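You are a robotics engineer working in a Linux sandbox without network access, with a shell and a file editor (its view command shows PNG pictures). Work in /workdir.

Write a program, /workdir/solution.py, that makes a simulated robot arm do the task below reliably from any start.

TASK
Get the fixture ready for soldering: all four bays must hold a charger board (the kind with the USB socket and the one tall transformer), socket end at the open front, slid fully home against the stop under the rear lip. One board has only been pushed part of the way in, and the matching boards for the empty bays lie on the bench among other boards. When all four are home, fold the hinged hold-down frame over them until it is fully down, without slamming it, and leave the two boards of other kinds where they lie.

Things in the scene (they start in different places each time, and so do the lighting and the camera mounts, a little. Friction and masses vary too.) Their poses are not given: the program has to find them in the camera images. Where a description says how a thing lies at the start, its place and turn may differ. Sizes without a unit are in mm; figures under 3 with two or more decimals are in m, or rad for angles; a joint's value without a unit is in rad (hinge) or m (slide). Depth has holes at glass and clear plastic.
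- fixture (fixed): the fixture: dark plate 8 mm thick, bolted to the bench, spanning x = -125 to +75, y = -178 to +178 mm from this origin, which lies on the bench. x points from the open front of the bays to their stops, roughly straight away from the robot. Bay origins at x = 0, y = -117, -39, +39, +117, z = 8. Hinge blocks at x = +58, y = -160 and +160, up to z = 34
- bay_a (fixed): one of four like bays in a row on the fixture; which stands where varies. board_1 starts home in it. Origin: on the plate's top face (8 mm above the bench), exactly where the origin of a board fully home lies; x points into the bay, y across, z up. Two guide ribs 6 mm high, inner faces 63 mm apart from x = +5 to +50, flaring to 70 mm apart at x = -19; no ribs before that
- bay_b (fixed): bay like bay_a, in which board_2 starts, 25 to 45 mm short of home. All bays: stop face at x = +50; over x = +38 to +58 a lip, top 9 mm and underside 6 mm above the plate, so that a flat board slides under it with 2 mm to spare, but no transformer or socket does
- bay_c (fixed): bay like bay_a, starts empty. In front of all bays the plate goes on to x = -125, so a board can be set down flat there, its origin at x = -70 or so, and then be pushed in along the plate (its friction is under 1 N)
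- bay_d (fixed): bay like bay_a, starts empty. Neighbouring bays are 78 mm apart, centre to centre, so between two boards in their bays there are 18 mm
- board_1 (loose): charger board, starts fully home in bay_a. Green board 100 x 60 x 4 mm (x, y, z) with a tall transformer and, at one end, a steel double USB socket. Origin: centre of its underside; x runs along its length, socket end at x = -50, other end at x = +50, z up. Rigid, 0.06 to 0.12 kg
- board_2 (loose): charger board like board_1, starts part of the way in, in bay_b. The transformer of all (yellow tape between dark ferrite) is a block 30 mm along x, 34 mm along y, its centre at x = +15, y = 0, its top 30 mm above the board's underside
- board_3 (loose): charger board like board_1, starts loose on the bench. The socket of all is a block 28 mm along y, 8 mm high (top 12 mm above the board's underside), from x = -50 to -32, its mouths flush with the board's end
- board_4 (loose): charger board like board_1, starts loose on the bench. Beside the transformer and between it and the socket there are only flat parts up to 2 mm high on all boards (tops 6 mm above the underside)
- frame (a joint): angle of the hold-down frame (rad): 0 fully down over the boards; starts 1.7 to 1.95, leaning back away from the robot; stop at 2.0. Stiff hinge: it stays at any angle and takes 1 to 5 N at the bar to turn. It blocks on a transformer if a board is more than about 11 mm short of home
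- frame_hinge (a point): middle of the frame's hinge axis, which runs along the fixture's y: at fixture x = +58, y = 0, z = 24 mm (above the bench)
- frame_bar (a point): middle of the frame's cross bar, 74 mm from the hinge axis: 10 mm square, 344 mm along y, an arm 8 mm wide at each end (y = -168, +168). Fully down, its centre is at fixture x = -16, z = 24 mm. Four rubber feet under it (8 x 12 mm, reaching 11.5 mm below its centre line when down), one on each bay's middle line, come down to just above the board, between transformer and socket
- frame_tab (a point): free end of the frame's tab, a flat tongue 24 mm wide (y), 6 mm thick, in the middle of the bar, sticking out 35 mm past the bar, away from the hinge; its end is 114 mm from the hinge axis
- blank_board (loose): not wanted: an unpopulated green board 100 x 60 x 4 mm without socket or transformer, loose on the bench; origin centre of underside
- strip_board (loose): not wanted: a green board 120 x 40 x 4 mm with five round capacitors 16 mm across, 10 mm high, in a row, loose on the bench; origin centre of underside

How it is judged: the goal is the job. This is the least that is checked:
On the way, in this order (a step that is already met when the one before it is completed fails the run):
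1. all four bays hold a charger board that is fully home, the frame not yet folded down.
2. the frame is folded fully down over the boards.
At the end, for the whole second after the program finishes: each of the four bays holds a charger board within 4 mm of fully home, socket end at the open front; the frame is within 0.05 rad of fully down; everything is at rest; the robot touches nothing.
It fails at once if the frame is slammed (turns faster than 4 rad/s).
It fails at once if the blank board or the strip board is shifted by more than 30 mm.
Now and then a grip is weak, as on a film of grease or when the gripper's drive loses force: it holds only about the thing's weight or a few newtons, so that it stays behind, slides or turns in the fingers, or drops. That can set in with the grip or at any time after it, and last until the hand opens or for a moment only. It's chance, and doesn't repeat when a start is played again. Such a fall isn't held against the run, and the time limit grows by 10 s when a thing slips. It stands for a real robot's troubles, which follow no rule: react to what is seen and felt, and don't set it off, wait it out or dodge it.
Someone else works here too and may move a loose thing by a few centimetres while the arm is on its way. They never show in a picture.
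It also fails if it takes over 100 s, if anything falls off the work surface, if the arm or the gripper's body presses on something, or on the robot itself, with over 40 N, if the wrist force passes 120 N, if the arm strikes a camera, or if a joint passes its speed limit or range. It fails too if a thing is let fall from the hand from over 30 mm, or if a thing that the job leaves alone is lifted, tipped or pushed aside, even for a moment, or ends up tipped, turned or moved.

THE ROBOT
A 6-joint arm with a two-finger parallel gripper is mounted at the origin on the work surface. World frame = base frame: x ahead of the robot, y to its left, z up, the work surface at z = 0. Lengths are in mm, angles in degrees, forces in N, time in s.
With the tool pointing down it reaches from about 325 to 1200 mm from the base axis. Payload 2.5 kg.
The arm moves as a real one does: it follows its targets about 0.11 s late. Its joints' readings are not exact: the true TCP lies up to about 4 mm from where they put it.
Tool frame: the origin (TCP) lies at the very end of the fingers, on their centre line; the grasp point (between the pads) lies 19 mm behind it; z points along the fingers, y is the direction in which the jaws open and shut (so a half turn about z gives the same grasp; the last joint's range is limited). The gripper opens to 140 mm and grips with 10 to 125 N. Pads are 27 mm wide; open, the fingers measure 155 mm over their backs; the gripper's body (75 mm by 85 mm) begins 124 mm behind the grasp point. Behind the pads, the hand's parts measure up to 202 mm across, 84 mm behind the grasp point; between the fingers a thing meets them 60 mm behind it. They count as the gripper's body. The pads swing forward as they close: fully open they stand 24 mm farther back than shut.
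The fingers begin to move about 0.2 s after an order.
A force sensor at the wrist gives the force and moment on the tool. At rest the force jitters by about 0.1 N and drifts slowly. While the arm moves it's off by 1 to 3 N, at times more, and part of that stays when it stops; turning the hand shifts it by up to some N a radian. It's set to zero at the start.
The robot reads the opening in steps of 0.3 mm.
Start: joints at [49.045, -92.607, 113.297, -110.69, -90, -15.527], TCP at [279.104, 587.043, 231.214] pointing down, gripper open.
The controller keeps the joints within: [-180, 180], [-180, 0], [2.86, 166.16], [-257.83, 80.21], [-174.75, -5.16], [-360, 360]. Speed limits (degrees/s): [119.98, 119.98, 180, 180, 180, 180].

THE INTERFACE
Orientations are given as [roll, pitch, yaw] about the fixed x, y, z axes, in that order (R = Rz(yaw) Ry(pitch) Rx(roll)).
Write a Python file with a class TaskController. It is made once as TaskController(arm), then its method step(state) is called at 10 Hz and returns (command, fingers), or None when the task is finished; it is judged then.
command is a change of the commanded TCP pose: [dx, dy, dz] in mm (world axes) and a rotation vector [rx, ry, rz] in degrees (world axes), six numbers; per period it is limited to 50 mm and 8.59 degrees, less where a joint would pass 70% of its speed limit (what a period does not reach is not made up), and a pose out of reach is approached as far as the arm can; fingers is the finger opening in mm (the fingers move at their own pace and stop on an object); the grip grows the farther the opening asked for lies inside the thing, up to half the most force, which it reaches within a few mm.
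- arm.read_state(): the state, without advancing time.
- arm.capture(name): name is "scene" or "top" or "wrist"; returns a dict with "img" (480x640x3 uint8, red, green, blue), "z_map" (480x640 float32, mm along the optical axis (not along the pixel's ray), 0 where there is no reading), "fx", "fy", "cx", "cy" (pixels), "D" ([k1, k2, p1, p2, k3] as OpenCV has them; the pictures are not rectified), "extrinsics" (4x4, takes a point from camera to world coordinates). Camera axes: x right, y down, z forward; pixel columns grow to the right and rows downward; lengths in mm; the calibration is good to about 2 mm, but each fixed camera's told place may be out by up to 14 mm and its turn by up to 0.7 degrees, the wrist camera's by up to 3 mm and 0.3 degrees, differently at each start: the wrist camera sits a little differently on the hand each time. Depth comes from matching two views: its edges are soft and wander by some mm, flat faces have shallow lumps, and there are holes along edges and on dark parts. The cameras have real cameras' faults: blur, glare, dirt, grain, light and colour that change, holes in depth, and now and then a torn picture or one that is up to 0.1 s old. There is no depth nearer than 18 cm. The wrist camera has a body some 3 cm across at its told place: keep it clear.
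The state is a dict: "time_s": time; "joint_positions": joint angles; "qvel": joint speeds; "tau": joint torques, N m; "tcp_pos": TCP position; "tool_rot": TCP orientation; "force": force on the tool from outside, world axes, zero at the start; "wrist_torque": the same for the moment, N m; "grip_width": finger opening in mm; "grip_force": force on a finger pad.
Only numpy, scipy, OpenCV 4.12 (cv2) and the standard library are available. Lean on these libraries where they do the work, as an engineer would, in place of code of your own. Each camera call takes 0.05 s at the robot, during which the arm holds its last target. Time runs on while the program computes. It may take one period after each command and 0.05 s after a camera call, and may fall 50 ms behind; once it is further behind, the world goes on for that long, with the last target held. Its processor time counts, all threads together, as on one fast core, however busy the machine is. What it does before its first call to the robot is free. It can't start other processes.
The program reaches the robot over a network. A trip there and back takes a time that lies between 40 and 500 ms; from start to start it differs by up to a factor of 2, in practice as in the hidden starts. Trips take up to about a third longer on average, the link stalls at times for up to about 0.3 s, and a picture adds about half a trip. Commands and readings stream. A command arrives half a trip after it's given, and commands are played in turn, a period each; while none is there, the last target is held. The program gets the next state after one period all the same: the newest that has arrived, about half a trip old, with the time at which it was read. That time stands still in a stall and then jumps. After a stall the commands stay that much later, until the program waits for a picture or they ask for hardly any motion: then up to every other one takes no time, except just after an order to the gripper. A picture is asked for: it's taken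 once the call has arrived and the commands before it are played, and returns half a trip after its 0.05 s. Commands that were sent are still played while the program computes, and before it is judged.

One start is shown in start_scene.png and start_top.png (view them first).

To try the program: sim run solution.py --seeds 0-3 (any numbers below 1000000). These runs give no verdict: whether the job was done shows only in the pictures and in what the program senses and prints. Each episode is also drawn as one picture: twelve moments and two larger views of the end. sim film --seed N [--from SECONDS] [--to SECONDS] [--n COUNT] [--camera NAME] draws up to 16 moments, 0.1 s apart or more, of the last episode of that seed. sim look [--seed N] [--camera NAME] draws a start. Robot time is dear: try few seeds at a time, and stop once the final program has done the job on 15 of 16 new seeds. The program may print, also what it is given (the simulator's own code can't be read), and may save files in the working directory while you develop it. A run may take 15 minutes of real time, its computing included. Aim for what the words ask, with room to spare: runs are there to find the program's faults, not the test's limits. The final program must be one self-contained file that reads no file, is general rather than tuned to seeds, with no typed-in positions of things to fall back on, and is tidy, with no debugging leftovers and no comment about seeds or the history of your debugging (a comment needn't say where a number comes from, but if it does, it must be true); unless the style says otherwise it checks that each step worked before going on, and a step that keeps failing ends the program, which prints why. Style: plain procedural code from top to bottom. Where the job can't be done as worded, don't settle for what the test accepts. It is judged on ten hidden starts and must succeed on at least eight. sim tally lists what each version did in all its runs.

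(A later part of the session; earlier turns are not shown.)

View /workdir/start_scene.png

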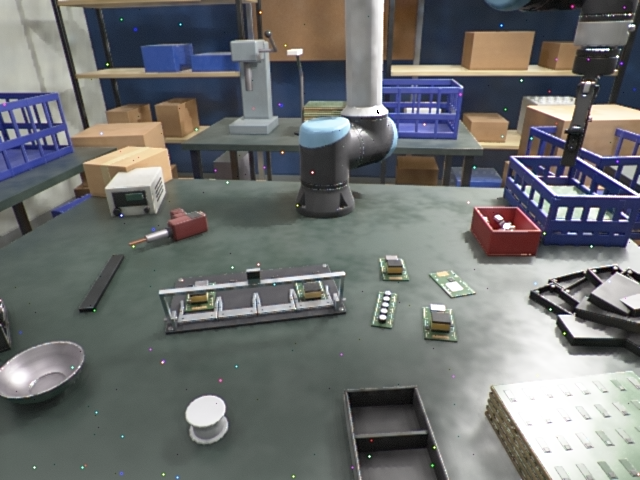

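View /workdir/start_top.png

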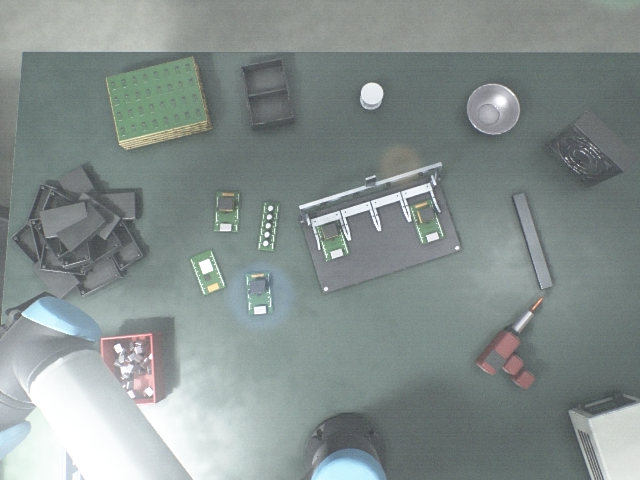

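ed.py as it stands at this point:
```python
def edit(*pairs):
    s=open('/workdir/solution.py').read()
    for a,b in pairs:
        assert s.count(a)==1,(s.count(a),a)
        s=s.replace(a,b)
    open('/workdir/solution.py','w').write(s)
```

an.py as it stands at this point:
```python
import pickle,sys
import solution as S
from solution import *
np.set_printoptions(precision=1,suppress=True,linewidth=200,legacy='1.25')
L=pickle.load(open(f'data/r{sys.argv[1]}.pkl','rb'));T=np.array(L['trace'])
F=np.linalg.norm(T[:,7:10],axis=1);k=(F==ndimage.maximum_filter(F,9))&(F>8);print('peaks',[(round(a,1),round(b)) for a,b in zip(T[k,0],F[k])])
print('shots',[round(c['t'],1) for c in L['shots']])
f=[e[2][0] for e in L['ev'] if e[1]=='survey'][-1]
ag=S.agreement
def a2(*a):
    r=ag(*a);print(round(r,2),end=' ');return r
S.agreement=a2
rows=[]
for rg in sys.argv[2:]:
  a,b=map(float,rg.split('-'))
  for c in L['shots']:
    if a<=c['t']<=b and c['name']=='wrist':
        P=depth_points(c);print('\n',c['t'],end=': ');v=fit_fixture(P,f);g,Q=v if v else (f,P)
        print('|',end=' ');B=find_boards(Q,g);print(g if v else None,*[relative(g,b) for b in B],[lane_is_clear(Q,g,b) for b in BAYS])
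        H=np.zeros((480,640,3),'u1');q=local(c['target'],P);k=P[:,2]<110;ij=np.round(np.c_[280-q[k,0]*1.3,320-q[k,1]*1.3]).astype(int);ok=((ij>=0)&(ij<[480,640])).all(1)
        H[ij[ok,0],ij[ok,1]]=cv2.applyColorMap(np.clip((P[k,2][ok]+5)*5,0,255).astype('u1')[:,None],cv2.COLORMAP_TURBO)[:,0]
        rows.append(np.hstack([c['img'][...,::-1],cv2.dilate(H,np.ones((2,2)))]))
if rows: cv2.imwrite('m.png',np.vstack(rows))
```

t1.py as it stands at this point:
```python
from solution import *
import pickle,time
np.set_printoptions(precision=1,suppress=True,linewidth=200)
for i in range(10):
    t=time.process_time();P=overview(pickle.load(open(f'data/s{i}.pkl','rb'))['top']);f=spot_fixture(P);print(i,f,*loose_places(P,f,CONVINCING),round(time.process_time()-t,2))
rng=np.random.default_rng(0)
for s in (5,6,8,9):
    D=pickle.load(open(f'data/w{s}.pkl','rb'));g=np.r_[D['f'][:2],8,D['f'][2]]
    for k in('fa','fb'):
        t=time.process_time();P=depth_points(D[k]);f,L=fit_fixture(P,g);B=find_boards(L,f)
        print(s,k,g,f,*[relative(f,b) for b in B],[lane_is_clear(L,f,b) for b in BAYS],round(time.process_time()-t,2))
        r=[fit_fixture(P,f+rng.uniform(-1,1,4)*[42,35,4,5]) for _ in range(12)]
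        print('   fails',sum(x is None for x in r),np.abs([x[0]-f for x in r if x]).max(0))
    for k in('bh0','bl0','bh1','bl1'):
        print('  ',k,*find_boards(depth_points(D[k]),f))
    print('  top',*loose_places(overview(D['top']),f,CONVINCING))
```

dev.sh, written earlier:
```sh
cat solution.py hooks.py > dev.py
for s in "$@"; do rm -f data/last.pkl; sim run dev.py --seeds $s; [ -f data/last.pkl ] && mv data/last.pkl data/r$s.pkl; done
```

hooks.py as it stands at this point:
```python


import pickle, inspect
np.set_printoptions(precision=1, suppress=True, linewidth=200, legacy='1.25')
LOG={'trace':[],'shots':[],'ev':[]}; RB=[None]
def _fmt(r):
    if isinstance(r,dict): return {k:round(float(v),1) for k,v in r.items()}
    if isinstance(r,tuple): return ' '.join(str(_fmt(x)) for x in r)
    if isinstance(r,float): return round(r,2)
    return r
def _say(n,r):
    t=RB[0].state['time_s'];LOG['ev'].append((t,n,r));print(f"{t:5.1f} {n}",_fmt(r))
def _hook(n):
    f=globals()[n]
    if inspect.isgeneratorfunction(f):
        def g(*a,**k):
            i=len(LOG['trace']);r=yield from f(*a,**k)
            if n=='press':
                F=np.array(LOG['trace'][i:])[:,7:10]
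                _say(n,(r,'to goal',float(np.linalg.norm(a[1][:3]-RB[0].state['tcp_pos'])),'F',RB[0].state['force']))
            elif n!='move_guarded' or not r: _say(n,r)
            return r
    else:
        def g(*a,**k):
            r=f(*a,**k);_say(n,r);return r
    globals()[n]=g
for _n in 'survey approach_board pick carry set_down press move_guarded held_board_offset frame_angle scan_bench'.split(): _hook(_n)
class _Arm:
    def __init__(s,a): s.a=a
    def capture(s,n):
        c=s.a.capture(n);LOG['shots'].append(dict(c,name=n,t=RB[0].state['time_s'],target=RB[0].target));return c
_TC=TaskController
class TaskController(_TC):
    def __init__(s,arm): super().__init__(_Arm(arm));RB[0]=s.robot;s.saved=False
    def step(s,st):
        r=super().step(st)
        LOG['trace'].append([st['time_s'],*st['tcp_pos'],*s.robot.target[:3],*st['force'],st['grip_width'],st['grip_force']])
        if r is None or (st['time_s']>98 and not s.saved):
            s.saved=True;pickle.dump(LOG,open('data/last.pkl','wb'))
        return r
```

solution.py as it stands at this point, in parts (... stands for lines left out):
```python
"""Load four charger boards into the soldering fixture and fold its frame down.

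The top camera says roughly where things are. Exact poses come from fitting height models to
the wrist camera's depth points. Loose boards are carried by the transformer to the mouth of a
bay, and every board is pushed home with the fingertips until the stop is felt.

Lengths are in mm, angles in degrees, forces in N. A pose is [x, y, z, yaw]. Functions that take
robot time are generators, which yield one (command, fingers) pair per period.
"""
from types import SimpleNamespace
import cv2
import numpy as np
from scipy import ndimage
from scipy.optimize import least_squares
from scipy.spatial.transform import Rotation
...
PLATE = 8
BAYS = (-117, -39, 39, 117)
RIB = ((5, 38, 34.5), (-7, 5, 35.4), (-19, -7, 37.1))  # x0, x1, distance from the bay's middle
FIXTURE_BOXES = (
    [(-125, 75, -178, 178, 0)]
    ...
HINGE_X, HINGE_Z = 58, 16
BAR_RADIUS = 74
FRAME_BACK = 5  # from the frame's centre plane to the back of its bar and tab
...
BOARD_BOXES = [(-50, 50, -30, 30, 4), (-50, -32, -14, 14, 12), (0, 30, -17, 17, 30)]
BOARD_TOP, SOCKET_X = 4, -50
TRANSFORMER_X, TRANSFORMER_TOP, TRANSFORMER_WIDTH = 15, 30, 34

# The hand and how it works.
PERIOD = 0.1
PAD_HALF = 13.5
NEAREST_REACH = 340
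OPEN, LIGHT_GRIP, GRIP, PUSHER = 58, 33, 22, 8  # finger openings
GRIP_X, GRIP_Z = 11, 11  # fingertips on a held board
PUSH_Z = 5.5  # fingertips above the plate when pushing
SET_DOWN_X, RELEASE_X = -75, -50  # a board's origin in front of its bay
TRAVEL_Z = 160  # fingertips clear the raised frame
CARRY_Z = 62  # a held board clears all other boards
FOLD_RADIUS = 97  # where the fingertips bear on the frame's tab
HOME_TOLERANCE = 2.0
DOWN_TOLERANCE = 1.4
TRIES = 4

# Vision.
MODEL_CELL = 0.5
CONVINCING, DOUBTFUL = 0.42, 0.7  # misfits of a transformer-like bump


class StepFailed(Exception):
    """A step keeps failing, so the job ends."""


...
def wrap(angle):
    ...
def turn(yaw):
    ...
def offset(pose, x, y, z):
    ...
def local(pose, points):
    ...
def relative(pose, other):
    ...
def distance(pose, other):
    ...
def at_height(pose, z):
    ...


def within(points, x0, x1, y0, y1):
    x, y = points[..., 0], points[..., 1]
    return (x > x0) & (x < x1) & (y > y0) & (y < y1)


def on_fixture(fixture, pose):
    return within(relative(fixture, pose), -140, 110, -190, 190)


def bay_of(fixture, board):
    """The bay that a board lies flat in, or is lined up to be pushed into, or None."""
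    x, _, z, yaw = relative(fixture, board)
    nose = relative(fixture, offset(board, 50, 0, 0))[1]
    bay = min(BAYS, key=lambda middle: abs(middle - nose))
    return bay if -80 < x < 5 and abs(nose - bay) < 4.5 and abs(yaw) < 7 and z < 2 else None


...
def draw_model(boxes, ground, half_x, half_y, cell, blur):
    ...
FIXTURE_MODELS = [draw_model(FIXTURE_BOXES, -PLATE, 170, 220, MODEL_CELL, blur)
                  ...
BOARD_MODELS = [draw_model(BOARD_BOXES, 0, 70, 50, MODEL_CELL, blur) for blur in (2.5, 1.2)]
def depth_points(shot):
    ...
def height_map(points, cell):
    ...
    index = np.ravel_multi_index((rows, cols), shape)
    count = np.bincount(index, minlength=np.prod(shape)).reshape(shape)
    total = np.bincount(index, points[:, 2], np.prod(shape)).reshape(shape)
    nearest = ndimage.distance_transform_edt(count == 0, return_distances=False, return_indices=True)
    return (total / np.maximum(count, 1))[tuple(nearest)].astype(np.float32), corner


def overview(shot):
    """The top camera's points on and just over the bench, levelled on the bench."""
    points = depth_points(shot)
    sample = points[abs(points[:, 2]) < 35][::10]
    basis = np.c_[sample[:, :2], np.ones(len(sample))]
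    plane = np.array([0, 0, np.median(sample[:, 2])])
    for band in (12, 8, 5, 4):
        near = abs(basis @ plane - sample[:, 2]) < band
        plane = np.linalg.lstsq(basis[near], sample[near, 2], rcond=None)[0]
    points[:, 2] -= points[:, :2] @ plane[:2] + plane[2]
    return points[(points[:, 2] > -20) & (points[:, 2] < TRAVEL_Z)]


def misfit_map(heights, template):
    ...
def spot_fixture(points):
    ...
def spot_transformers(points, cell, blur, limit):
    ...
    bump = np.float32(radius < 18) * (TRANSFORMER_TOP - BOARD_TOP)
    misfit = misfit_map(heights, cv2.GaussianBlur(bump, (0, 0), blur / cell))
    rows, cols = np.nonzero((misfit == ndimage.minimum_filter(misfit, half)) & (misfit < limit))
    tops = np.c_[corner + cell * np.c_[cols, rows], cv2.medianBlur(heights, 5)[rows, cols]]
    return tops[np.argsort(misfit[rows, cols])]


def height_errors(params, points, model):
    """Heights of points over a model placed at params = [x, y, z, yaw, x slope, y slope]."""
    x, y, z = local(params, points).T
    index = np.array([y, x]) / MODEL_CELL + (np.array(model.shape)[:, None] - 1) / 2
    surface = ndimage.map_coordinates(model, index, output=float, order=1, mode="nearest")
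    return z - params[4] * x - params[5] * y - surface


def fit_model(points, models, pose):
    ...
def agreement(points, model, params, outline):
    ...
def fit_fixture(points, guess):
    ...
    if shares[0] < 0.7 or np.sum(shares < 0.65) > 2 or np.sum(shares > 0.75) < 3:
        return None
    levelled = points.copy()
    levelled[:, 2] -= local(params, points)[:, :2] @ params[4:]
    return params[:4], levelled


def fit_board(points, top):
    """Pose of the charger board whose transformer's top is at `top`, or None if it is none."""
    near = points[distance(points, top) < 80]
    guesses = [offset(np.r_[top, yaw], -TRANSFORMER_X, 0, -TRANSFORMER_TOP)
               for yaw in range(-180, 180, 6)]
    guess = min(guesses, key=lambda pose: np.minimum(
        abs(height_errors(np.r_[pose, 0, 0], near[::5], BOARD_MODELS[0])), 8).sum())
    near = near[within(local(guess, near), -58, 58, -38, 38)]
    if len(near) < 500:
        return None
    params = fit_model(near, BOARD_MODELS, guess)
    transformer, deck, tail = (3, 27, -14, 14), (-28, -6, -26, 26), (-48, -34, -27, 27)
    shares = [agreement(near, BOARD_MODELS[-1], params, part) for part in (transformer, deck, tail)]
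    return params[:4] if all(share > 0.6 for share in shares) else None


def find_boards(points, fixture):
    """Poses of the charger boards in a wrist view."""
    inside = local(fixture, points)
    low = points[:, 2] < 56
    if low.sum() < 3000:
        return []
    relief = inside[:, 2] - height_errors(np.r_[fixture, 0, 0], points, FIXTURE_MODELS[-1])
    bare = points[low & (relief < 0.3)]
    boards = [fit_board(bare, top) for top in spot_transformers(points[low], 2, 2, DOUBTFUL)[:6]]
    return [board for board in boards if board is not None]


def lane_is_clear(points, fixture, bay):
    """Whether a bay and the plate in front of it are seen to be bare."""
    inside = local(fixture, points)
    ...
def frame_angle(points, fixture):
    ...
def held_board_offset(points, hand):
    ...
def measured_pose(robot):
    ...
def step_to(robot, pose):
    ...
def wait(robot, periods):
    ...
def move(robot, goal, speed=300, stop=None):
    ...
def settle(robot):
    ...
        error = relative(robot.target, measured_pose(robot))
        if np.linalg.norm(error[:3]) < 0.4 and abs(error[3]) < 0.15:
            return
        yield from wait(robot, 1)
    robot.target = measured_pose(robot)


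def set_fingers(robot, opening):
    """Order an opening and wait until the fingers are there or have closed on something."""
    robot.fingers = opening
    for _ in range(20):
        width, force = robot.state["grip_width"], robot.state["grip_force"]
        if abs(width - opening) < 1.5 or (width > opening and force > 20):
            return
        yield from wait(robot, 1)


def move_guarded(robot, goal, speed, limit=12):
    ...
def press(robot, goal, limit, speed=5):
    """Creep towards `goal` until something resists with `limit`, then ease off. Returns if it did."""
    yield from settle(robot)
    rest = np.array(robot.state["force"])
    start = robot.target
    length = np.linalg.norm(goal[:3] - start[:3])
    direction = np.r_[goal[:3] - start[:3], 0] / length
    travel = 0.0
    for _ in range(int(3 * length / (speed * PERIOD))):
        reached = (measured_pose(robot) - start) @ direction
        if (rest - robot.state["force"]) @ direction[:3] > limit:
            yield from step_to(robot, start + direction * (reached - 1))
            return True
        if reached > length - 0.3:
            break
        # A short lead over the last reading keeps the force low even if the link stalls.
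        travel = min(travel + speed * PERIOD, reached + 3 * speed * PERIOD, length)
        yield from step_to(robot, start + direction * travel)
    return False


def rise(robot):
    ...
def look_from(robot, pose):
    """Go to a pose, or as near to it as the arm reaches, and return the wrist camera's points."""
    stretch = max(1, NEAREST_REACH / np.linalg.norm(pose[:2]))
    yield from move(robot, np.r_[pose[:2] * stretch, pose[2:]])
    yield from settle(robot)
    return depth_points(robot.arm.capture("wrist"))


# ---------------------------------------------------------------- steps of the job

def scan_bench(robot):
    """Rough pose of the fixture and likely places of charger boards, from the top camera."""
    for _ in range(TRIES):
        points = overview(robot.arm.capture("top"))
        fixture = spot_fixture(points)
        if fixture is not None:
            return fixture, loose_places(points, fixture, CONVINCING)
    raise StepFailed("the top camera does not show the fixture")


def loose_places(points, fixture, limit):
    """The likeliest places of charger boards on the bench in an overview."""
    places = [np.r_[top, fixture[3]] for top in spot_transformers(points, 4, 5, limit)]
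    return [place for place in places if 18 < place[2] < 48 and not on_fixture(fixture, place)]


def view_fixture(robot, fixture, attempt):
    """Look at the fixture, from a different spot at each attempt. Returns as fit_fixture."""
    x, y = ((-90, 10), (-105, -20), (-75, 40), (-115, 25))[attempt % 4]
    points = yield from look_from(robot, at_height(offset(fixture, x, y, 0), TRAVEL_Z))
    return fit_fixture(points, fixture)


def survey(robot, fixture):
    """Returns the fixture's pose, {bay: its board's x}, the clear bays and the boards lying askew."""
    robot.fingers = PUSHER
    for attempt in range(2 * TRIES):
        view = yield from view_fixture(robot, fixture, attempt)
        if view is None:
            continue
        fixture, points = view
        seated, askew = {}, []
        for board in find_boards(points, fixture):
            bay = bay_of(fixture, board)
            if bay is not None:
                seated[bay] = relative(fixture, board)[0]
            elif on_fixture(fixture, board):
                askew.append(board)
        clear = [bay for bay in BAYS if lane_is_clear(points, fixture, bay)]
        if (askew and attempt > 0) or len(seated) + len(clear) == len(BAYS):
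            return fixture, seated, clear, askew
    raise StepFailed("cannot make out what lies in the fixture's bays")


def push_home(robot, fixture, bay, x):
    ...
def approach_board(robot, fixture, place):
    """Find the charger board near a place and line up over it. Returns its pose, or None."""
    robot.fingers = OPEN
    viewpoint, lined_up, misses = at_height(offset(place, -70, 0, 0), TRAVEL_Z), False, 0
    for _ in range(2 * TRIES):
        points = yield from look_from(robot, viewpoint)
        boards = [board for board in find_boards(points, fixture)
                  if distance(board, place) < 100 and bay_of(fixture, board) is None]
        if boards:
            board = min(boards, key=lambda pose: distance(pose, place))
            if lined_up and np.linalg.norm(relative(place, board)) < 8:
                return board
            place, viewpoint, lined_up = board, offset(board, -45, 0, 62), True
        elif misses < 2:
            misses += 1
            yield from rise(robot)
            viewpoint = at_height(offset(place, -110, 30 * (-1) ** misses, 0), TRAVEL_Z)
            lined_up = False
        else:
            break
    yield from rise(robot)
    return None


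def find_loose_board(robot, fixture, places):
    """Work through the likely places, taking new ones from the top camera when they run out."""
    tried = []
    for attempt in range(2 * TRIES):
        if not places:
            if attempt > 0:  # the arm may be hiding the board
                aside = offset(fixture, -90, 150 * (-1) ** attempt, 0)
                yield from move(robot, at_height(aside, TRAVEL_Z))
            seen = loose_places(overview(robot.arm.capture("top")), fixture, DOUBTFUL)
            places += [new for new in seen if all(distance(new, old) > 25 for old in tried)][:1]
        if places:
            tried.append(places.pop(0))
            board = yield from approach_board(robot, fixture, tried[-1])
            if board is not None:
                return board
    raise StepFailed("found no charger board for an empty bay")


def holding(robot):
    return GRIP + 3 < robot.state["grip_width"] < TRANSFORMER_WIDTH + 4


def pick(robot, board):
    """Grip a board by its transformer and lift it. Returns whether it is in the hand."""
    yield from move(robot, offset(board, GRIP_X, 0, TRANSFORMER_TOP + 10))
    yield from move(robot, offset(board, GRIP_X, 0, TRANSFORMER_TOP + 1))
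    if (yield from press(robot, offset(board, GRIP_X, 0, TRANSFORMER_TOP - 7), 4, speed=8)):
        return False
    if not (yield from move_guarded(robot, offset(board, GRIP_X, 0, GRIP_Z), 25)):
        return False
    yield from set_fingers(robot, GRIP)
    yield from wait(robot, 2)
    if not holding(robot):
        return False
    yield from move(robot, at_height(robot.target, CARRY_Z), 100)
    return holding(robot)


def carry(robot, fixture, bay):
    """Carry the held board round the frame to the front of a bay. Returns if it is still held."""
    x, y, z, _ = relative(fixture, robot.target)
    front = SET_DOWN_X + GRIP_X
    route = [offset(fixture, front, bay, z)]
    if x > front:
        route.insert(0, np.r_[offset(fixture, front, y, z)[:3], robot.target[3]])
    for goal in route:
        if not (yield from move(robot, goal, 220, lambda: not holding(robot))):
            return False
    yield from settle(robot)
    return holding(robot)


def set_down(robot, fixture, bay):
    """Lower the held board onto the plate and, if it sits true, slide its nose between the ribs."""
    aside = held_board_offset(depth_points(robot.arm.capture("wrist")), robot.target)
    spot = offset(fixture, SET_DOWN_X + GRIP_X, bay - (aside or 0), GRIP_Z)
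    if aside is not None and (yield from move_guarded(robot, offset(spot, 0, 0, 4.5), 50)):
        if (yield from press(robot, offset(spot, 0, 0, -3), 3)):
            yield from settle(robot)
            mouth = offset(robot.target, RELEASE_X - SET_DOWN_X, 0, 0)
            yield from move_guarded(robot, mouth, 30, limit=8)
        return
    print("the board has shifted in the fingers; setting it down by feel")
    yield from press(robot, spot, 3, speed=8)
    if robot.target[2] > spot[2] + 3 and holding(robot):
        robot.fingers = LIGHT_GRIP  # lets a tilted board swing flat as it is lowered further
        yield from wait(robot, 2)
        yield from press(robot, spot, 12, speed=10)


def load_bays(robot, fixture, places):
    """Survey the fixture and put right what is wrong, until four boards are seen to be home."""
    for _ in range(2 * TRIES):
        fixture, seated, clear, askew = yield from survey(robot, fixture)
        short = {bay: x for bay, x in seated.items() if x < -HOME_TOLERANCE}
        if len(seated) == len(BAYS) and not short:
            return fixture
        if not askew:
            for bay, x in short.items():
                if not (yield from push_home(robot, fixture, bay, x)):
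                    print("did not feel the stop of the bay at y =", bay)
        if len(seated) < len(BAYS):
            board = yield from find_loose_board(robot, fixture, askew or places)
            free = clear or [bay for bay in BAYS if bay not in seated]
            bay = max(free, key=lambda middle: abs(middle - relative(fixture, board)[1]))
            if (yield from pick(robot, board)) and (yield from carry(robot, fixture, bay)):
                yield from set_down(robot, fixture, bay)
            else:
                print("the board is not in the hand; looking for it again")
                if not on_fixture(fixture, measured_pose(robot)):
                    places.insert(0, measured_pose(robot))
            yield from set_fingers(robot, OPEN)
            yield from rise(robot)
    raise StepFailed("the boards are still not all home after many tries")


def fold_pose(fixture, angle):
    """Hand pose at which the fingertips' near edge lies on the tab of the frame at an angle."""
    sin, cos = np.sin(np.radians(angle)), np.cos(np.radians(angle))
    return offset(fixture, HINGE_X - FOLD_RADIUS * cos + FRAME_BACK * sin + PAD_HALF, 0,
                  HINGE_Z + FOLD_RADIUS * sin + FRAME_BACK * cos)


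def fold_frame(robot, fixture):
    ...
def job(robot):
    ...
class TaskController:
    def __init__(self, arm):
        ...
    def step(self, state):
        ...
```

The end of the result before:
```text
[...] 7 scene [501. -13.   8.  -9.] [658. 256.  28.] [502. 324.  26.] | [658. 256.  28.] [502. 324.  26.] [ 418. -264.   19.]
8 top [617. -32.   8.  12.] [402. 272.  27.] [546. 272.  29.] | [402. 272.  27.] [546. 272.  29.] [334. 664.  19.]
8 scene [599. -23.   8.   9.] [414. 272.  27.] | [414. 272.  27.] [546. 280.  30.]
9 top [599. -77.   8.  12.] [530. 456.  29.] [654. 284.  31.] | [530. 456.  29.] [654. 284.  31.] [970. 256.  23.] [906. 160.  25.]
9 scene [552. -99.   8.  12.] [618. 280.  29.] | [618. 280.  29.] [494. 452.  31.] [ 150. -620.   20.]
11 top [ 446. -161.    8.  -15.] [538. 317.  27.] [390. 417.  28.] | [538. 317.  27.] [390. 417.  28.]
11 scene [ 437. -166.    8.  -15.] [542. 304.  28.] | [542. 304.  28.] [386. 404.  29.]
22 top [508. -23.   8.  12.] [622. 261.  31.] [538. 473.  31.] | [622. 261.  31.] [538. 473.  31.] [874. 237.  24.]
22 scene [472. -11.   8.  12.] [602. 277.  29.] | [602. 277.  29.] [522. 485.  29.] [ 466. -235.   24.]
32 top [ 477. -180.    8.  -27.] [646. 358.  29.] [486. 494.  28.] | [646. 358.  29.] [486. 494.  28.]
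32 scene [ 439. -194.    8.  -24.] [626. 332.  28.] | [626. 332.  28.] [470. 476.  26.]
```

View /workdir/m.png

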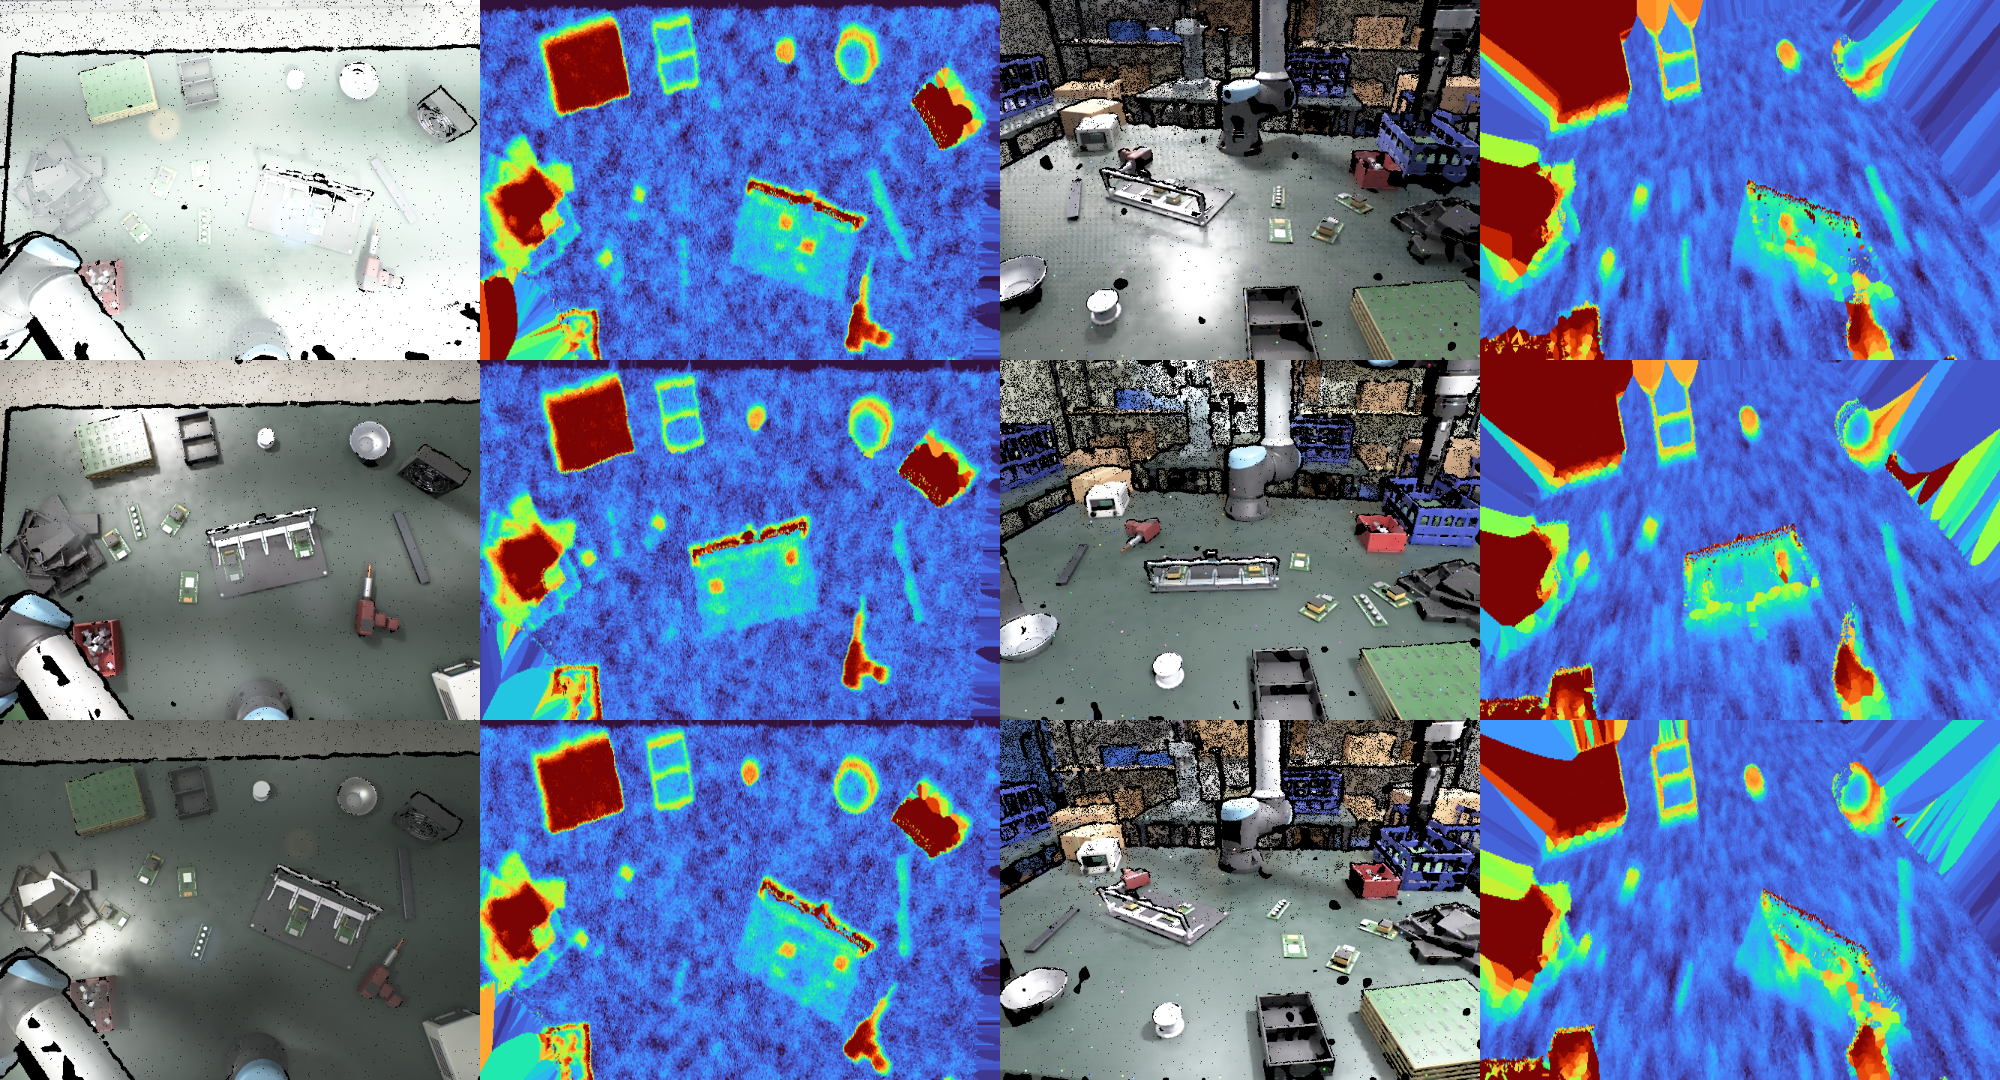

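```bash
cd /workdir; python3 - <<'E'
from ed import edit
s=open('solution.py').read()
def sec(a,b): return s[s.index(a):s.index(b)]
edit(
(sec("def fit_board(","def find_boards("),'''def fit_board(points, top):
    """Pose of the charger board whose transformer's top is at `top`, or None if it is none."""
    near = points[distance(points, top) < 80]
    near[:, 2] = np.maximum(near[:, 2], top[2] - TRANSFORMER_TOP - 4)
    guesses = [np.r_[offset(np.r_[top, yaw], -TRANSFORMER_X, 0, -TRANSFORMER_TOP), 0, 0]
               for yaw in range(-180, 180, 6)]
    best = np.argmin([np.minimum(abs(height_errors(guess, near[::5], BOARD_MODELS[0])), 8).sum()
                      for guess in guesses])
    transformer, deck, tail = (3, 27, -14, 14), (-28, -6, -26, 26), (-48, -34, -27, 27)
    pose, best_share = None, 0.6
    for guess in (guesses[best], guesses[best - len(guesses) // 2]):  # and end for end
        patch = near[within(local(guess, near), -58, 58, -38, 38)]
        if len(patch) < 500:
            break
        params = fit_model(patch, BOARD_MODELS, guess[:4])
        shares = [agreement(patch, BOARD_MODELS[-1], params, part) for part in (transformer, deck, tail)]
        if not shares[0] > 0.6:
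            break
        if np.nanmin(shares) > best_share:
            pose, best_share = None if np.isnan(shares).any() else params[:4], np.nanmin(shares)
        if best_share > 0.85:
            break
    return pose


'''),
(sec("def overview(","    sample = points"),'''def overview(shot):
    """A fixed camera's points on and just over the bench ahead of the robot, levelled on it."""
    points = depth_points(shot)
    points = points[within(points, 150, 1100, -800, 800)]
'''),
("The top camera says roughly","A fixed camera says roughly"),
("CARRY_Z = 62  # a held board clears all other boards","CARRY_Z = 70  # a held board clears all other boards\nFRAME_BERTH = 270  # from the fixture's middle line, for the hand to pass beside the raised frame"),
("MODEL_CELL = 0.5\n",'FIXED_CAMERAS = ("top", "scene")\nMODEL_CELL = 0.5\n'),
(sec("def on_fixture(","def bay_of("),'''def near_frame(fixture, pose):
    """Whether a low hand at this pose would be close to the raised frame."""
    return within(relative(fixture, pose), -20, 200, -FRAME_BERTH, FRAME_BERTH)


'''),
("elif on_fixture(fixture, board):","elif within(relative(fixture, board), -180, 75, -215, 215):"),
(sec("def move(","def set_fingers("),'''def outside(pose, radius):
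    """The pose, moved out to a radius from the robot's base axis if it lies nearer."""
    return np.r_[pose[:2] * max(1, radius / np.linalg.norm(pose[:2])), pose[2:]]


def move(robot, goal, speed=280, stop=None):
    """Move smoothly along a line at a mean speed. Returns False if `stop` cut the move short."""
    start = robot.target
    change = np.r_[goal[:3], wrap(goal[3])] - start
    length = np.linalg.norm(change[:3])
    swing = np.degrees(np.arctan2(goal[1], goal[0]) - np.arctan2(start[1], start[0]))
    duration = max(length / speed, np.sqrt(length / 280), abs(change[3]) / 48, abs(change[3] - swing) / 70)
    radius = min(NEAREST_REACH, np.linalg.norm(start[:2]), np.linalg.norm(goal[:2]))
    for share in np.linspace(0, 1, int(np.ceil(duration / PERIOD)) + 1)[1:]:
        yield from step_to(robot, outside(start + change * (1 - np.cos(np.pi * share)) / 2, radius))
        if stop is not None and stop():
            return False
    return True


def settle(robot):
    """Wait for the arm to arrive. If it could not, carry on from where it is, pointing down."""
    yield from wait(robot, 2)
    for _ in range(15):
        error = relative(robot.target, measured_pose(robot))
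        if np.linalg.norm(error[:3]) < 0.4 and abs(error[3]) < 0.15:
            return
        yield from wait(robot, 1)
    robot.target = measured_pose(robot)
    down, actual = Rotation.from_euler("xyz", [[180, 0, robot.target[3]], robot.state["tool_rot"]], degrees=True)
    yield [0, 0, 0, *(down * actual.inv()).as_rotvec(degrees=True)], robot.fingers


'''),
('''    stretch = max(1, NEAREST_REACH / np.linalg.norm(pose[:2]))
    yield from move(robot, np.r_[pose[:2] * stretch, pose[2:]])
''','''    yield from move(robot, outside(pose, NEAREST_REACH))
'''),
(sec("def scan_bench(","def view_fixture("),'''def scan_bench(robot):
    """Rough pose of the fixture and the places of loose charger boards, the nearest to it first."""
    for camera in FIXED_CAMERAS * TRIES:
        points = overview(robot.arm.capture(camera))
        fixture = spot_fixture(points)
        if fixture is not None:
            places = loose_places(points, fixture, CONVINCING)
            return fixture, sorted(places[:2], key=lambda place: distance(place, fixture))
    raise StepFailed("neither fixed camera shows the fixture")


'''),
("def height_errors(",'''def loose_places(points, fixture, limit):
    """Places in an overview where a charger board may lie outside the bays, the likeliest first."""
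    return [np.r_[top, fixture[3]] for top in spot_transformers(points, 4, 5, limit)
            if 18 < top[2] < 50 and not within(local(fixture, top), -70, 130, -190, 190)]


def height_errors('''),
("((-90, 10), (-105, -20), (-75, 40), (-115, 25))","((-95, 10), (-125, -20), (-80, 45), (-135, 35))"),
("if (askew and attempt > 0) or len(seated) + len(clear) == len(BAYS):","if len(seated) + len(clear) == len(BAYS) or (askew and attempt > 0):"),
('''            place, viewpoint, lined_up = board, offset(board, -45, 0, 62), True
''','''            place, viewpoint, lined_up = board, offset(board, -45, 0, 62), True
            if near_frame(fixture, viewpoint) or near_frame(fixture, board):
                yield from rise(robot)
                viewpoint = at_height(viewpoint, TRAVEL_Z)
            elif near_frame(fixture, robot.target):
                yield from move(robot, at_height(viewpoint, TRAVEL_Z))
'''),
(sec("def find_loose_board(","def set_down("),'''def find_loose_board(robot, fixture, places):
    """Use up the likely places, taking new ones from the fixed cameras when they run out."""
    tried = []
    for camera in FIXED_CAMERAS * TRIES:
        if not places:
            seen = loose_places(overview(robot.arm.capture(camera)), fixture, DOUBTFUL)
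            places += [new for new in seen if sum(distance(new, old) < 30 for old in tried) < 2][:1]
        if places:
            tried.append(places.pop(0))
            board = yield from approach_board(robot, fixture, tried[-1])
            if board is not None:
                return board
    raise StepFailed("found no charger board lying right way up for an empty bay")


def holding(robot):
    return GRIP + 3 < robot.state["grip_width"] < TRANSFORMER_WIDTH + 4


def let_go(robot):
    yield from set_fingers(robot, OPEN)
    yield from rise(robot)


def lower_by_feel(robot, spot):
    """Lower a board that may have slid or tilted in the fingers until it lies flat."""
    yield from press(robot, spot, 3, speed=9)
    if robot.target[2] > spot[2] + 3 and holding(robot):
        robot.fingers = LIGHT_GRIP  # lets a tilted board swing flat as it is lowered further
        yield from wait(robot, 2)
        yield from press(robot, spot, 15, speed=12)


def pick(robot, board):
    """Grip a board by its transformer and lift it. Returns whether it is firmly held."""
    top = offset(board, GRIP_X, 0, TRANSFORMER_TOP)
    grip = offset(board, GRIP_X, 0, GRIP_Z)
    yield from move(robot, at_height(top, robot.target[2] - 15))
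    if (not (yield from move_guarded(robot, offset(top, 0, 0, 1), 80))
            or (yield from press(robot, offset(top, 0, 0, -7), 4, speed=8))
            or not (yield from move_guarded(robot, grip, 30))):
        return False
    yield from set_fingers(robot, GRIP)
    yield from wait(robot, 1)
    if not holding(robot):
        return False
    yield from move(robot, at_height(grip, CARRY_Z), 80)
    yield from wait(robot, 2)
    if holding(robot) and robot.state["grip_force"] < FIRM_GRIP:
        yield from lower_by_feel(robot, grip)
        return False
    return holding(robot)


def take_board(robot, fixture, places):
    """Get a charger board into the hand."""
    for _ in range(TRIES):
        board = yield from find_loose_board(robot, fixture, places)
        if (yield from pick(robot, board)):
            return
        print("the board is not firmly in the hand; trying again")
        yield from let_go(robot)
        places.insert(0, board)
    raise StepFailed("cannot get hold of a charger board")


def carry(robot, fixture, bay):
    """Carry the held board round the frame to the front of a bay. Returns if it is still held."""
    x, y, z, _ = relative(fixture, robot.target)
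    front = SET_DOWN_X + GRIP_X
    corners = []
    if near_frame(fixture, robot.target) and (x > HINGE_X or abs(y) > 178):
        y = np.copysign(FRAME_BERTH, y)
        corners.append((x, y))
    if x > front:
        corners.append((front, y))
    route = [np.r_[offset(fixture, *corner, z)[:3], robot.target[3]] for corner in corners]
    for goal in route + [offset(fixture, front, bay, z)]:
        if not (yield from move(robot, goal, 220, lambda: not holding(robot))):
            return False
    yield from settle(robot)
    return holding(robot)


'''),
(sec("        return\n    print(\"the board has shifted","def fold_pose("),'''    else:
        print("the board has shifted in the fingers; setting it down by feel")
        yield from lower_by_feel(robot, spot)


def load_bays(robot, fixture, places):
    """Survey the fixture and put right what is wrong, until four boards are seen to be home."""
    lost = []
    for _ in range(2 * TRIES):
        fixture, seated, clear, askew = yield from survey(robot, fixture)
        short = {bay: x for bay, x in seated.items() if x < -HOME_TOLERANCE}
        if len(seated) == len(BAYS) and not short:
            return fixture
        for bay, x in short.items():
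            if any(distance(board, offset(fixture, x - 60, bay, 0)) < 85 for board in askew):
                continue  # a board that is in the fingers' way is taken first
            if not (yield from push_home(robot, fixture, bay, x)):
                print("did not feel the stop of the bay at y =", bay)
        if len(seated) < len(BAYS):
            if askew:
                places = askew[:1] + [place for place in places if distance(place, askew[0]) > 60]
            else:
                places = lost + places
            yield from take_board(robot, fixture, places)
            hand_y = relative(fixture, robot.target)[1]
            free = clear or [bay for bay in BAYS if bay not in seated]
            bay = max(free, key=lambda middle: abs(middle - hand_y))
            if (yield from carry(robot, fixture, bay)):
                lost = []
                yield from set_down(robot, fixture, bay)
            else:
                print("the board has dropped out of the hand; looking for it")
                lost = [measured_pose(robot)]
            yield from let_go(robot)
    raise StepFailed("the boards are still not all home after many tries")


'''),
("force > 20):","force > FIRM_GRIP):"),
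("GRIP_X, GRIP_Z = 11","FIRM_GRIP = 20  # force on a pad\nGRIP_X, GRIP_Z = 11"),
("reached > length - 0.3","reached > length - 0.8"),
)
E
python3 an.py 7 22.5-32; python3 t1.py | grep -v 'fails'
```

```text
peaks [(9.4, 21), (35.4, 8), (50.2, 26), (73.6, 16), (84.6, 17), (96.3, 21)]
shots [0.0, 2.9, 12.1, 13.9, 23.0, 27.2, 31.6, 37.1, 42.2, 52.8, 54.2, 61.3, 63.3, 64.8, 71.1, 77.1, 86.6, 97.8]

 23.0: 0.98 0.95 0.94 0.93 0.8 0.97 1.0 | 1.0 0.99 0.99 1.0 1.0 0.99 0.99 0.67 0.67 1.0 0.95 1.0 0.0 0.98 0.17 0.26 0.96 nan [521.8 -30.    9.5  -5.9] [  -0.3 -117.8   -0.    -0.1] [-0.1 38.9 -0.1  0.3] [-102.    64.     0.7  -18.7] [False, True, False, True]

 27.2083: 0.95 nan 0.97 0.93 0.77 0.95 0.99 | 0.98 0.63 0.74 1.0 1.0 0.92 1.0 1.0 0.94 1.0 0.99 0.99 0.0 0.99 0.35 nan 0.96 0.57 0.0 0.93 0.5 [522.8 -31.4  10.5  -5.9] [-102.5   63.4    0.8  -18.3] [-57.6 330.4  -8.   27.8] [-0.8 38.8 -0.2 -0.2] [False, True, False, True]

 31.625: 0.97 nan 0.98 0.97 0.79 1.0 0.99 | 0.99 0.63 0.81 1.0 1.0 0.99 1.0 1.0 0.99 nan nan nan nan nan nan nan 0.84 1.0 [523.  -30.    8.9  -5.9] [-101.8   64.     0.9  -18.1] [ 0.4 40.1 -0.1  1.9] [False, True, False, True]
0 [642.  -22.4   8.    0. ] [454.  418.6  30.1   0. ] [622.  358.6  29.2   0. ] 0.56
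1 [588.8  54.2   8.   18. ] [546.  449.9  26.3  18. ] [502.  309.9  27.2  18. ] 0.55
2 [598.1 -16.5   8.    3. ] [414.  200.   31.1   3. ] [634.  260.   28.5   3. ] 0.56
3 [ 562.8 -253.5    8.   -12. ] [366.  272.9  27.1 -12. ] [546.  384.9  28.7 -12. ] 0.55
4 [510.4 -28.1   8.   -3. ] [382.  370.2  28.7  -3. ] [630.  242.2  28.9  -3. ] 0.54
5 [571.6 -26.3   8.    3. ] [570.  332.2  28.7   3. ] [550.  476.2  28.9   3. ] 0.54
6 [604.8 -34.4   8.    9. ] [418.  350.6  27.2   9. ] [598.  346.6  26.5   9. ] 0.54
7 [536.7 -29.    8.   -6. ] [518.  312.   28.1  -6. ] [674.  244.   24.9  -6. ] 0.54
8 [617.2 -31.9   8.   12. ] [402.  272.2  26.8  12. ] [546.  272.2  29.   12. ] 0.53
9 [599.1 -77.    8.   12. ] [530.  456.1  29.3  12. ] [654.  284.1  30.7  12. ] 0.57
5 fa [576.3 -26.3   8.    3. ] [570.1 -28.2   7.4   1.9] [-40.5 -38.4   0.   -0.1] [ -0.4 115.7  -0.   -0.7] [np.True_, np.False_, np.True_, np.False_] 0.89
5 fb [576.3 -26.3   8.    3. ] [570.8 -28.4   7.3   1.9] [-41.  -38.1  -0.    0.5] [ -0.2 116.9  -0.1   0.3] [np.True_, np.False_, np.True_, np.False_] 1.01
   bh0 [559.5 337.7   1.  -26.7] [538.3 464.4   0.   28.1]
   bl0 [559.7 338.1   0.7 -26.9] [538.3 465.3  -0.1  28. ]
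   bh1 [566.7  87.5   9.5   2. ] [559.  337.9  -0.2 -27.2] [538.7 464.6  -1.1  28.1]
   bl1 [559.3 338.5  -0.4 -27.2] [538.9 465.4  -1.4  27.7]
  top [550.  476.1  28.7   1.9] [574.  336.1  28.8   1.9]
6 fa [610.4 -33.8   8.    9. ] [596.2 -35.2   9.5   8.3] [ -1.2 -39.1  -0.    0. ] [-43.1 117.9  -0.1  -0. ] [np.True_, np.False_, np.True_, np.False_] 1.19
6 fb [610.4 -33.8   8.    9. ] [597.2 -35.2   9.5   8.1] [ -1.1 -38.9  -0.1   1. ] [-44.  117.6  -0.1   0.3] [np.True_, np.False_, np.True_, np.False_] 1.11
   bh0 [410.8 358.1   1.8 -40.8]
   bl0 [411.3 358.4   1.8 -40.7]
   bh1 [593.4 331.8   2.   46.7] [538.4  73.1  11.5   7.7]
   bl1 [593.4 332.4   2.1  46.6]
  top [598.  348.7  25.8   8.1] [422.  352.7  28.3   8.1]
8 fa [625.2 -31.4   8.    9. ] [605.5 -23.5   9.2  10.9] [ -37.7 -117.4   -0.1    0.2] [-0.8 38.9 -0.1  0.2] [np.False_, np.True_, np.False_, np.True_] 1.15
8 fb [625.2 -31.4   8.    9. ] [606.  -23.2   9.2  10.9] [-1.  38.9 -0.   0.2] [ -37.6 -116.7   -0.1   -0.1] [np.False_, np.True_, np.False_, np.True_] 1.37
   bh0 [525.1 285.1   1.5 -15.9]
   bl0 [525.  285.9   1.3 -16.8]
   bh1 [396.4 283.3   1.3   5.9]
   bl1 [396.7 283.9   1.1   6. ]
  top [546.  272.1  26.1  10.9] [410.  280.1  28.3  10.9]
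9 fa [613.3 -84.    8.    9. ] [576.8 -96.4   7.7   9.2] [-31.5 -39.1  -0.    0.4] [ -0.6 118.6  -0.1   0.3] [np.True_, np.False_, np.True_, np.False_] 1.17
9 fb [613.3 -84.    8.    9. ] [577.4 -96.3   7.9   9.2] [-31.8 -39.7  -0.   -0. ] [ -1.3 118.4   0.1  -0.1] [np.True_, np.False_, np.True_, np.False_] 0.99
   bh0 [497.7 435.9   0.1  11.5] [622.8 260.3   1.7  29.5]
   bl0 [497.8 436.7   0.4  11.3] [621.8 261.5   1.8  29.3]
   bh1 [557.8  17.    9.9   9.8] [601.4 250.9   0.1  28.9]
   bl1 [601.9 251.8   0.5  29.3]
  top [634.  268.   32.    9.2] [530.  452.   30.5   9.2]
```

```bash
cd /workdir; python3 - <<'E'
from ed import edit
edit(('''    """Go to a pose, or as near to it as the arm reaches, and return the wrist camera's points."""
    yield from move(robot, outside(pose, NEAREST_REACH))
''','''    """Go to a pose and return the wrist camera's points.

    A pose too near the base is moved out, and up so that the camera still sees past the fingers.
    """
    viewpoint = outside(pose, NEAREST_REACH)
    viewpoint[2] = min(pose[2] + 3 * distance(viewpoint, pose), 280)
    yield from move(robot, viewpoint)
'''))
E
python3 - <<'E'
s=open('/workdir/hooks.py').read()
s=s.replace("            if n=='press':","            if n=='press' and not r: pass\n            elif n=='press':").replace("pick carry set_down press","pick carry press").replace("elif n!='move_guarded' or not r","elif n not in('move_guarded','pick','carry') or not r")
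open('/workdir/hooks.py','w').write(s)
E
bash dev.sh 22 32 33 11
```

```text
seed 22: ran (77.37 s, 3.03 s of it while the program computed)
  peaks (forces smoothed over 0.04 s; joint_speed as a share of its limit): {'wrist_N': 29.61, 'joint_speed': 0.52}
  printed:
      0.0 scan_bench [507.8 -22.9   8.   12. ] [array([622. , 261.1,  30.9,  12. ]), array([538. , 473.1,  30.9,  12. ])]
      3.0 survey [503.6 -23.9   6.2  11.7] {-117: -0.7, 117: -28.6} [-39, 39] []
     10.3 press True to goal 5.57 F [-16.6  -2.8  18. ]
     14.5 approach_board [606.6 270.4  -1.1 -34.2]
     23.8 held_board_offset -0.47
     26.4 press True to goal 3.86 F [-2.3  1.4 16.3]
     29.8 survey [503.6 -23.7   6.3  11.9] {-39: -52.2, -117: -1.3, 117: 0.2} [39] []
     36.9 press True to goal 6.13 F [-12.8  -0.7  12.6]
     41.8 approach_board [526.2 462.6  -1.1  33.6]
     49.9 held_board_offset -0.45
     52.6 press True to goal 3.53 F [-2.5  1.1 17.2]
     55.9 survey [503.4 -23.8   6.3  11.7] {-39: -0.4, -117: -0.9, 117: 0.1, 39: -50.7} [] []
     63.0 press True to goal 5.6 F [-12.1  -1.   12.8]
     64.7 survey [503.2 -23.8   6.4  11.8] {-39: -0.1, -117: -1.1, 39: 0.3, 117: 0.5} [] []
     74.0 press True to goal 6.21 F [-8.2  2.6 17.2]
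     75.7 frame_angle -0.4
    done: four boards are home and the frame is down
seed 22 drawn, picture: /workdir/pics/film_31_22.png
1 run
seed 32: ran (77.73 s, 2.58 s of it while the program computed)
  peaks (forces smoothed over 0.04 s; joint_speed as a share of its limit): {'wrist_N': 29.98, 'joint_speed': 0.56}
  printed:
      0.0 scan_bench [ 477.2 -180.3    8.   -27. ] [array([646. , 357.8,  28.9, -27. ]), array([486. , 493.8,  27.5, -27. ])]
      3.4 survey [ 464.8 -198.7    9.4  -25.2] {39: -42.8, -117: -1.1} [-39, 117] []
      9.8 press True to goal 6.99 F [-10.2   3.7  10.2]
     14.6 approach_board [627.4 332.7   2.  -25.8]
     22.2 held_board_offset 0.56
     24.8 press True to goal 3.61 F [-1.8  1.7 13.1]
     28.3 survey [ 464.6 -198.5    9.4  -25.2] {-39: -50.5, -117: -0.7, 39: -0.2} [117] []
     35.4 press True to goal 6.34 F [-14.8   6.1  15.3]
     41.9 approach_board [477.6 455.2   1.7  55.8]
     49.6 held_board_offset 0.9
     52.2 press True to goal 3.31 F [-1.7  1.6 13.9]
     55.7 survey [ 464.5 -198.3    9.4  -25.3] {-117: -0.4, -39: 1.2, 39: 0.1, 117: -50.3} [] []
     62.7 press True to goal 6.85 F [-12.3   4.4  11.8]
     64.7 survey [ 464.5 -198.5    9.5  -25.1] {-39: 0.6, -117: -0.8, 39: -0.1, 117: 0.5} [] []
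     74.5 press True to goal 3.16 F [-9.6  7.5 22.4]
     76.1 frame_angle -0.32
    done: four boards are home and the frame is down
seed 32 drawn, picture: /workdir/pics/film_32_32.png
1 run
seed 33: ran (71.1 s, 2.98 s of it while the program computed)
  peaks (forces smoothed over 0.04 s; joint_speed as a share of its limit): {'wrist_N': 27.4, 'joint_speed': 0.56}; upsets: ['board_3 was moved 18 mm at 10.8 s']
  printed:
      0.0 scan_bench [472.1 -96.8   8.  -15. ] [array([618. , 140.2,  28.8, -15. ]), array([514. , 368.2,  30.1, -15. ])]
      3.1 survey [ 471.7 -101.2    8.   -15.8] {-117: -0.2, 39: -41.3} [-39, 117] []
      9.0 press True to goal 9.69 F [-13.1   2.2  14. ]
     12.8 approach_board [627.2 142.1   0.3 -14.4]
     20.3 held_board_offset 0.51
     23.0 press True to goal 3.4 F [-1.8  1.6 15.4]
     26.4 survey [ 471.6 -101.1    8.1  -15.7] {-117: -0.3, 39: 0.0, -39: -50.9} [117] []
     32.8 press True to goal 9.28 F [-13.3   2.5  13.8]
     37.5 approach_board [505.1 362.3   0.2   8.2]
     44.3 held_board_offset 0.16
     46.9 press True to goal 3.34 F [-3.3  0.7 18. ]
     50.3 survey [ 471.5 -101.3    8.2  -15.8] {-117: -0.2, -39: -0.0, 39: 0.2, 117: -51.0} [] []
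     56.6 press True to goal 9.8 F [-12.8   1.7  14.5]
     58.6 survey [ 471.4 -101.     8.2  -15.7] {-39: 0.0, -117: -0.1, 39: 0.7, 117: 0.6} [] []
     67.9 press True to goal 4.47 F [-9.6  4.8 20.9]
     69.5 frame_angle -0.38
    done: four boards are home and the frame is down
seed 33 drawn, picture: /workdir/pics/film_33_33.png
1 run
seed 11: ran (75.09 s, 2.6 s of it while the program computed)
  peaks (forces smoothed over 0.04 s; joint_speed as a share of its limit): {'wrist_N': 30.46, 'joint_speed': 0.64}
  printed:
      0.0 scan_bench [ 445.7 -160.7    8.   -15. ] [array([538. , 316.5,  26.6, -15. ]), array([390. , 416.5,  28.2, -15. ])]
      3.1 survey [ 456.8 -164.1    6.7  -15.7] {-39: -40.4, 39: -0.9} [-117, 117] []
      9.9 press True to goal 3.89 F [-14.    4.5  14.6]
     14.6 approach_board [537.5 315.6  -0.6 -23.7]
     22.4 held_board_offset -1.45
     24.9 press True to goal 2.94 F [-0.4  0.4  1.7]
     28.3 survey [ 456.6 -163.8    6.9  -15.8] {39: -0.3, -39: 0.4, -117: -51.0} [117] []
     35.6 press True to goal 3.45 F [-14.7   5.4  14.3]
     41.3 approach_board [390.3 401.3  -0.9  41.4]
     48.2 held_board_offset -1.31
     50.7 press True to goal 3.31 F [-1.9  1.  13.8]
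     54.0 survey [ 456.3 -163.9    7.   -15.7] {39: 0.1, -39: 0.4, -117: 0.8, 117: -51.0} [] []
     61.3 press True to goal 3.14 F [-16.6   4.   17. ]
     63.3 survey [ 456.5 -164.     7.   -15.7] {-117: 0.2, -39: -0.3, 39: -0.5, 117: 0.3} [] []
     72.0 press True to goal 5.53 F [-12.7   8.7  29.1]
     73.6 frame_angle -0.43
    done: four boards are home and the frame is down
seed 11 drawn, picture: /workdir/pics/film_34_11.png
1 run
```

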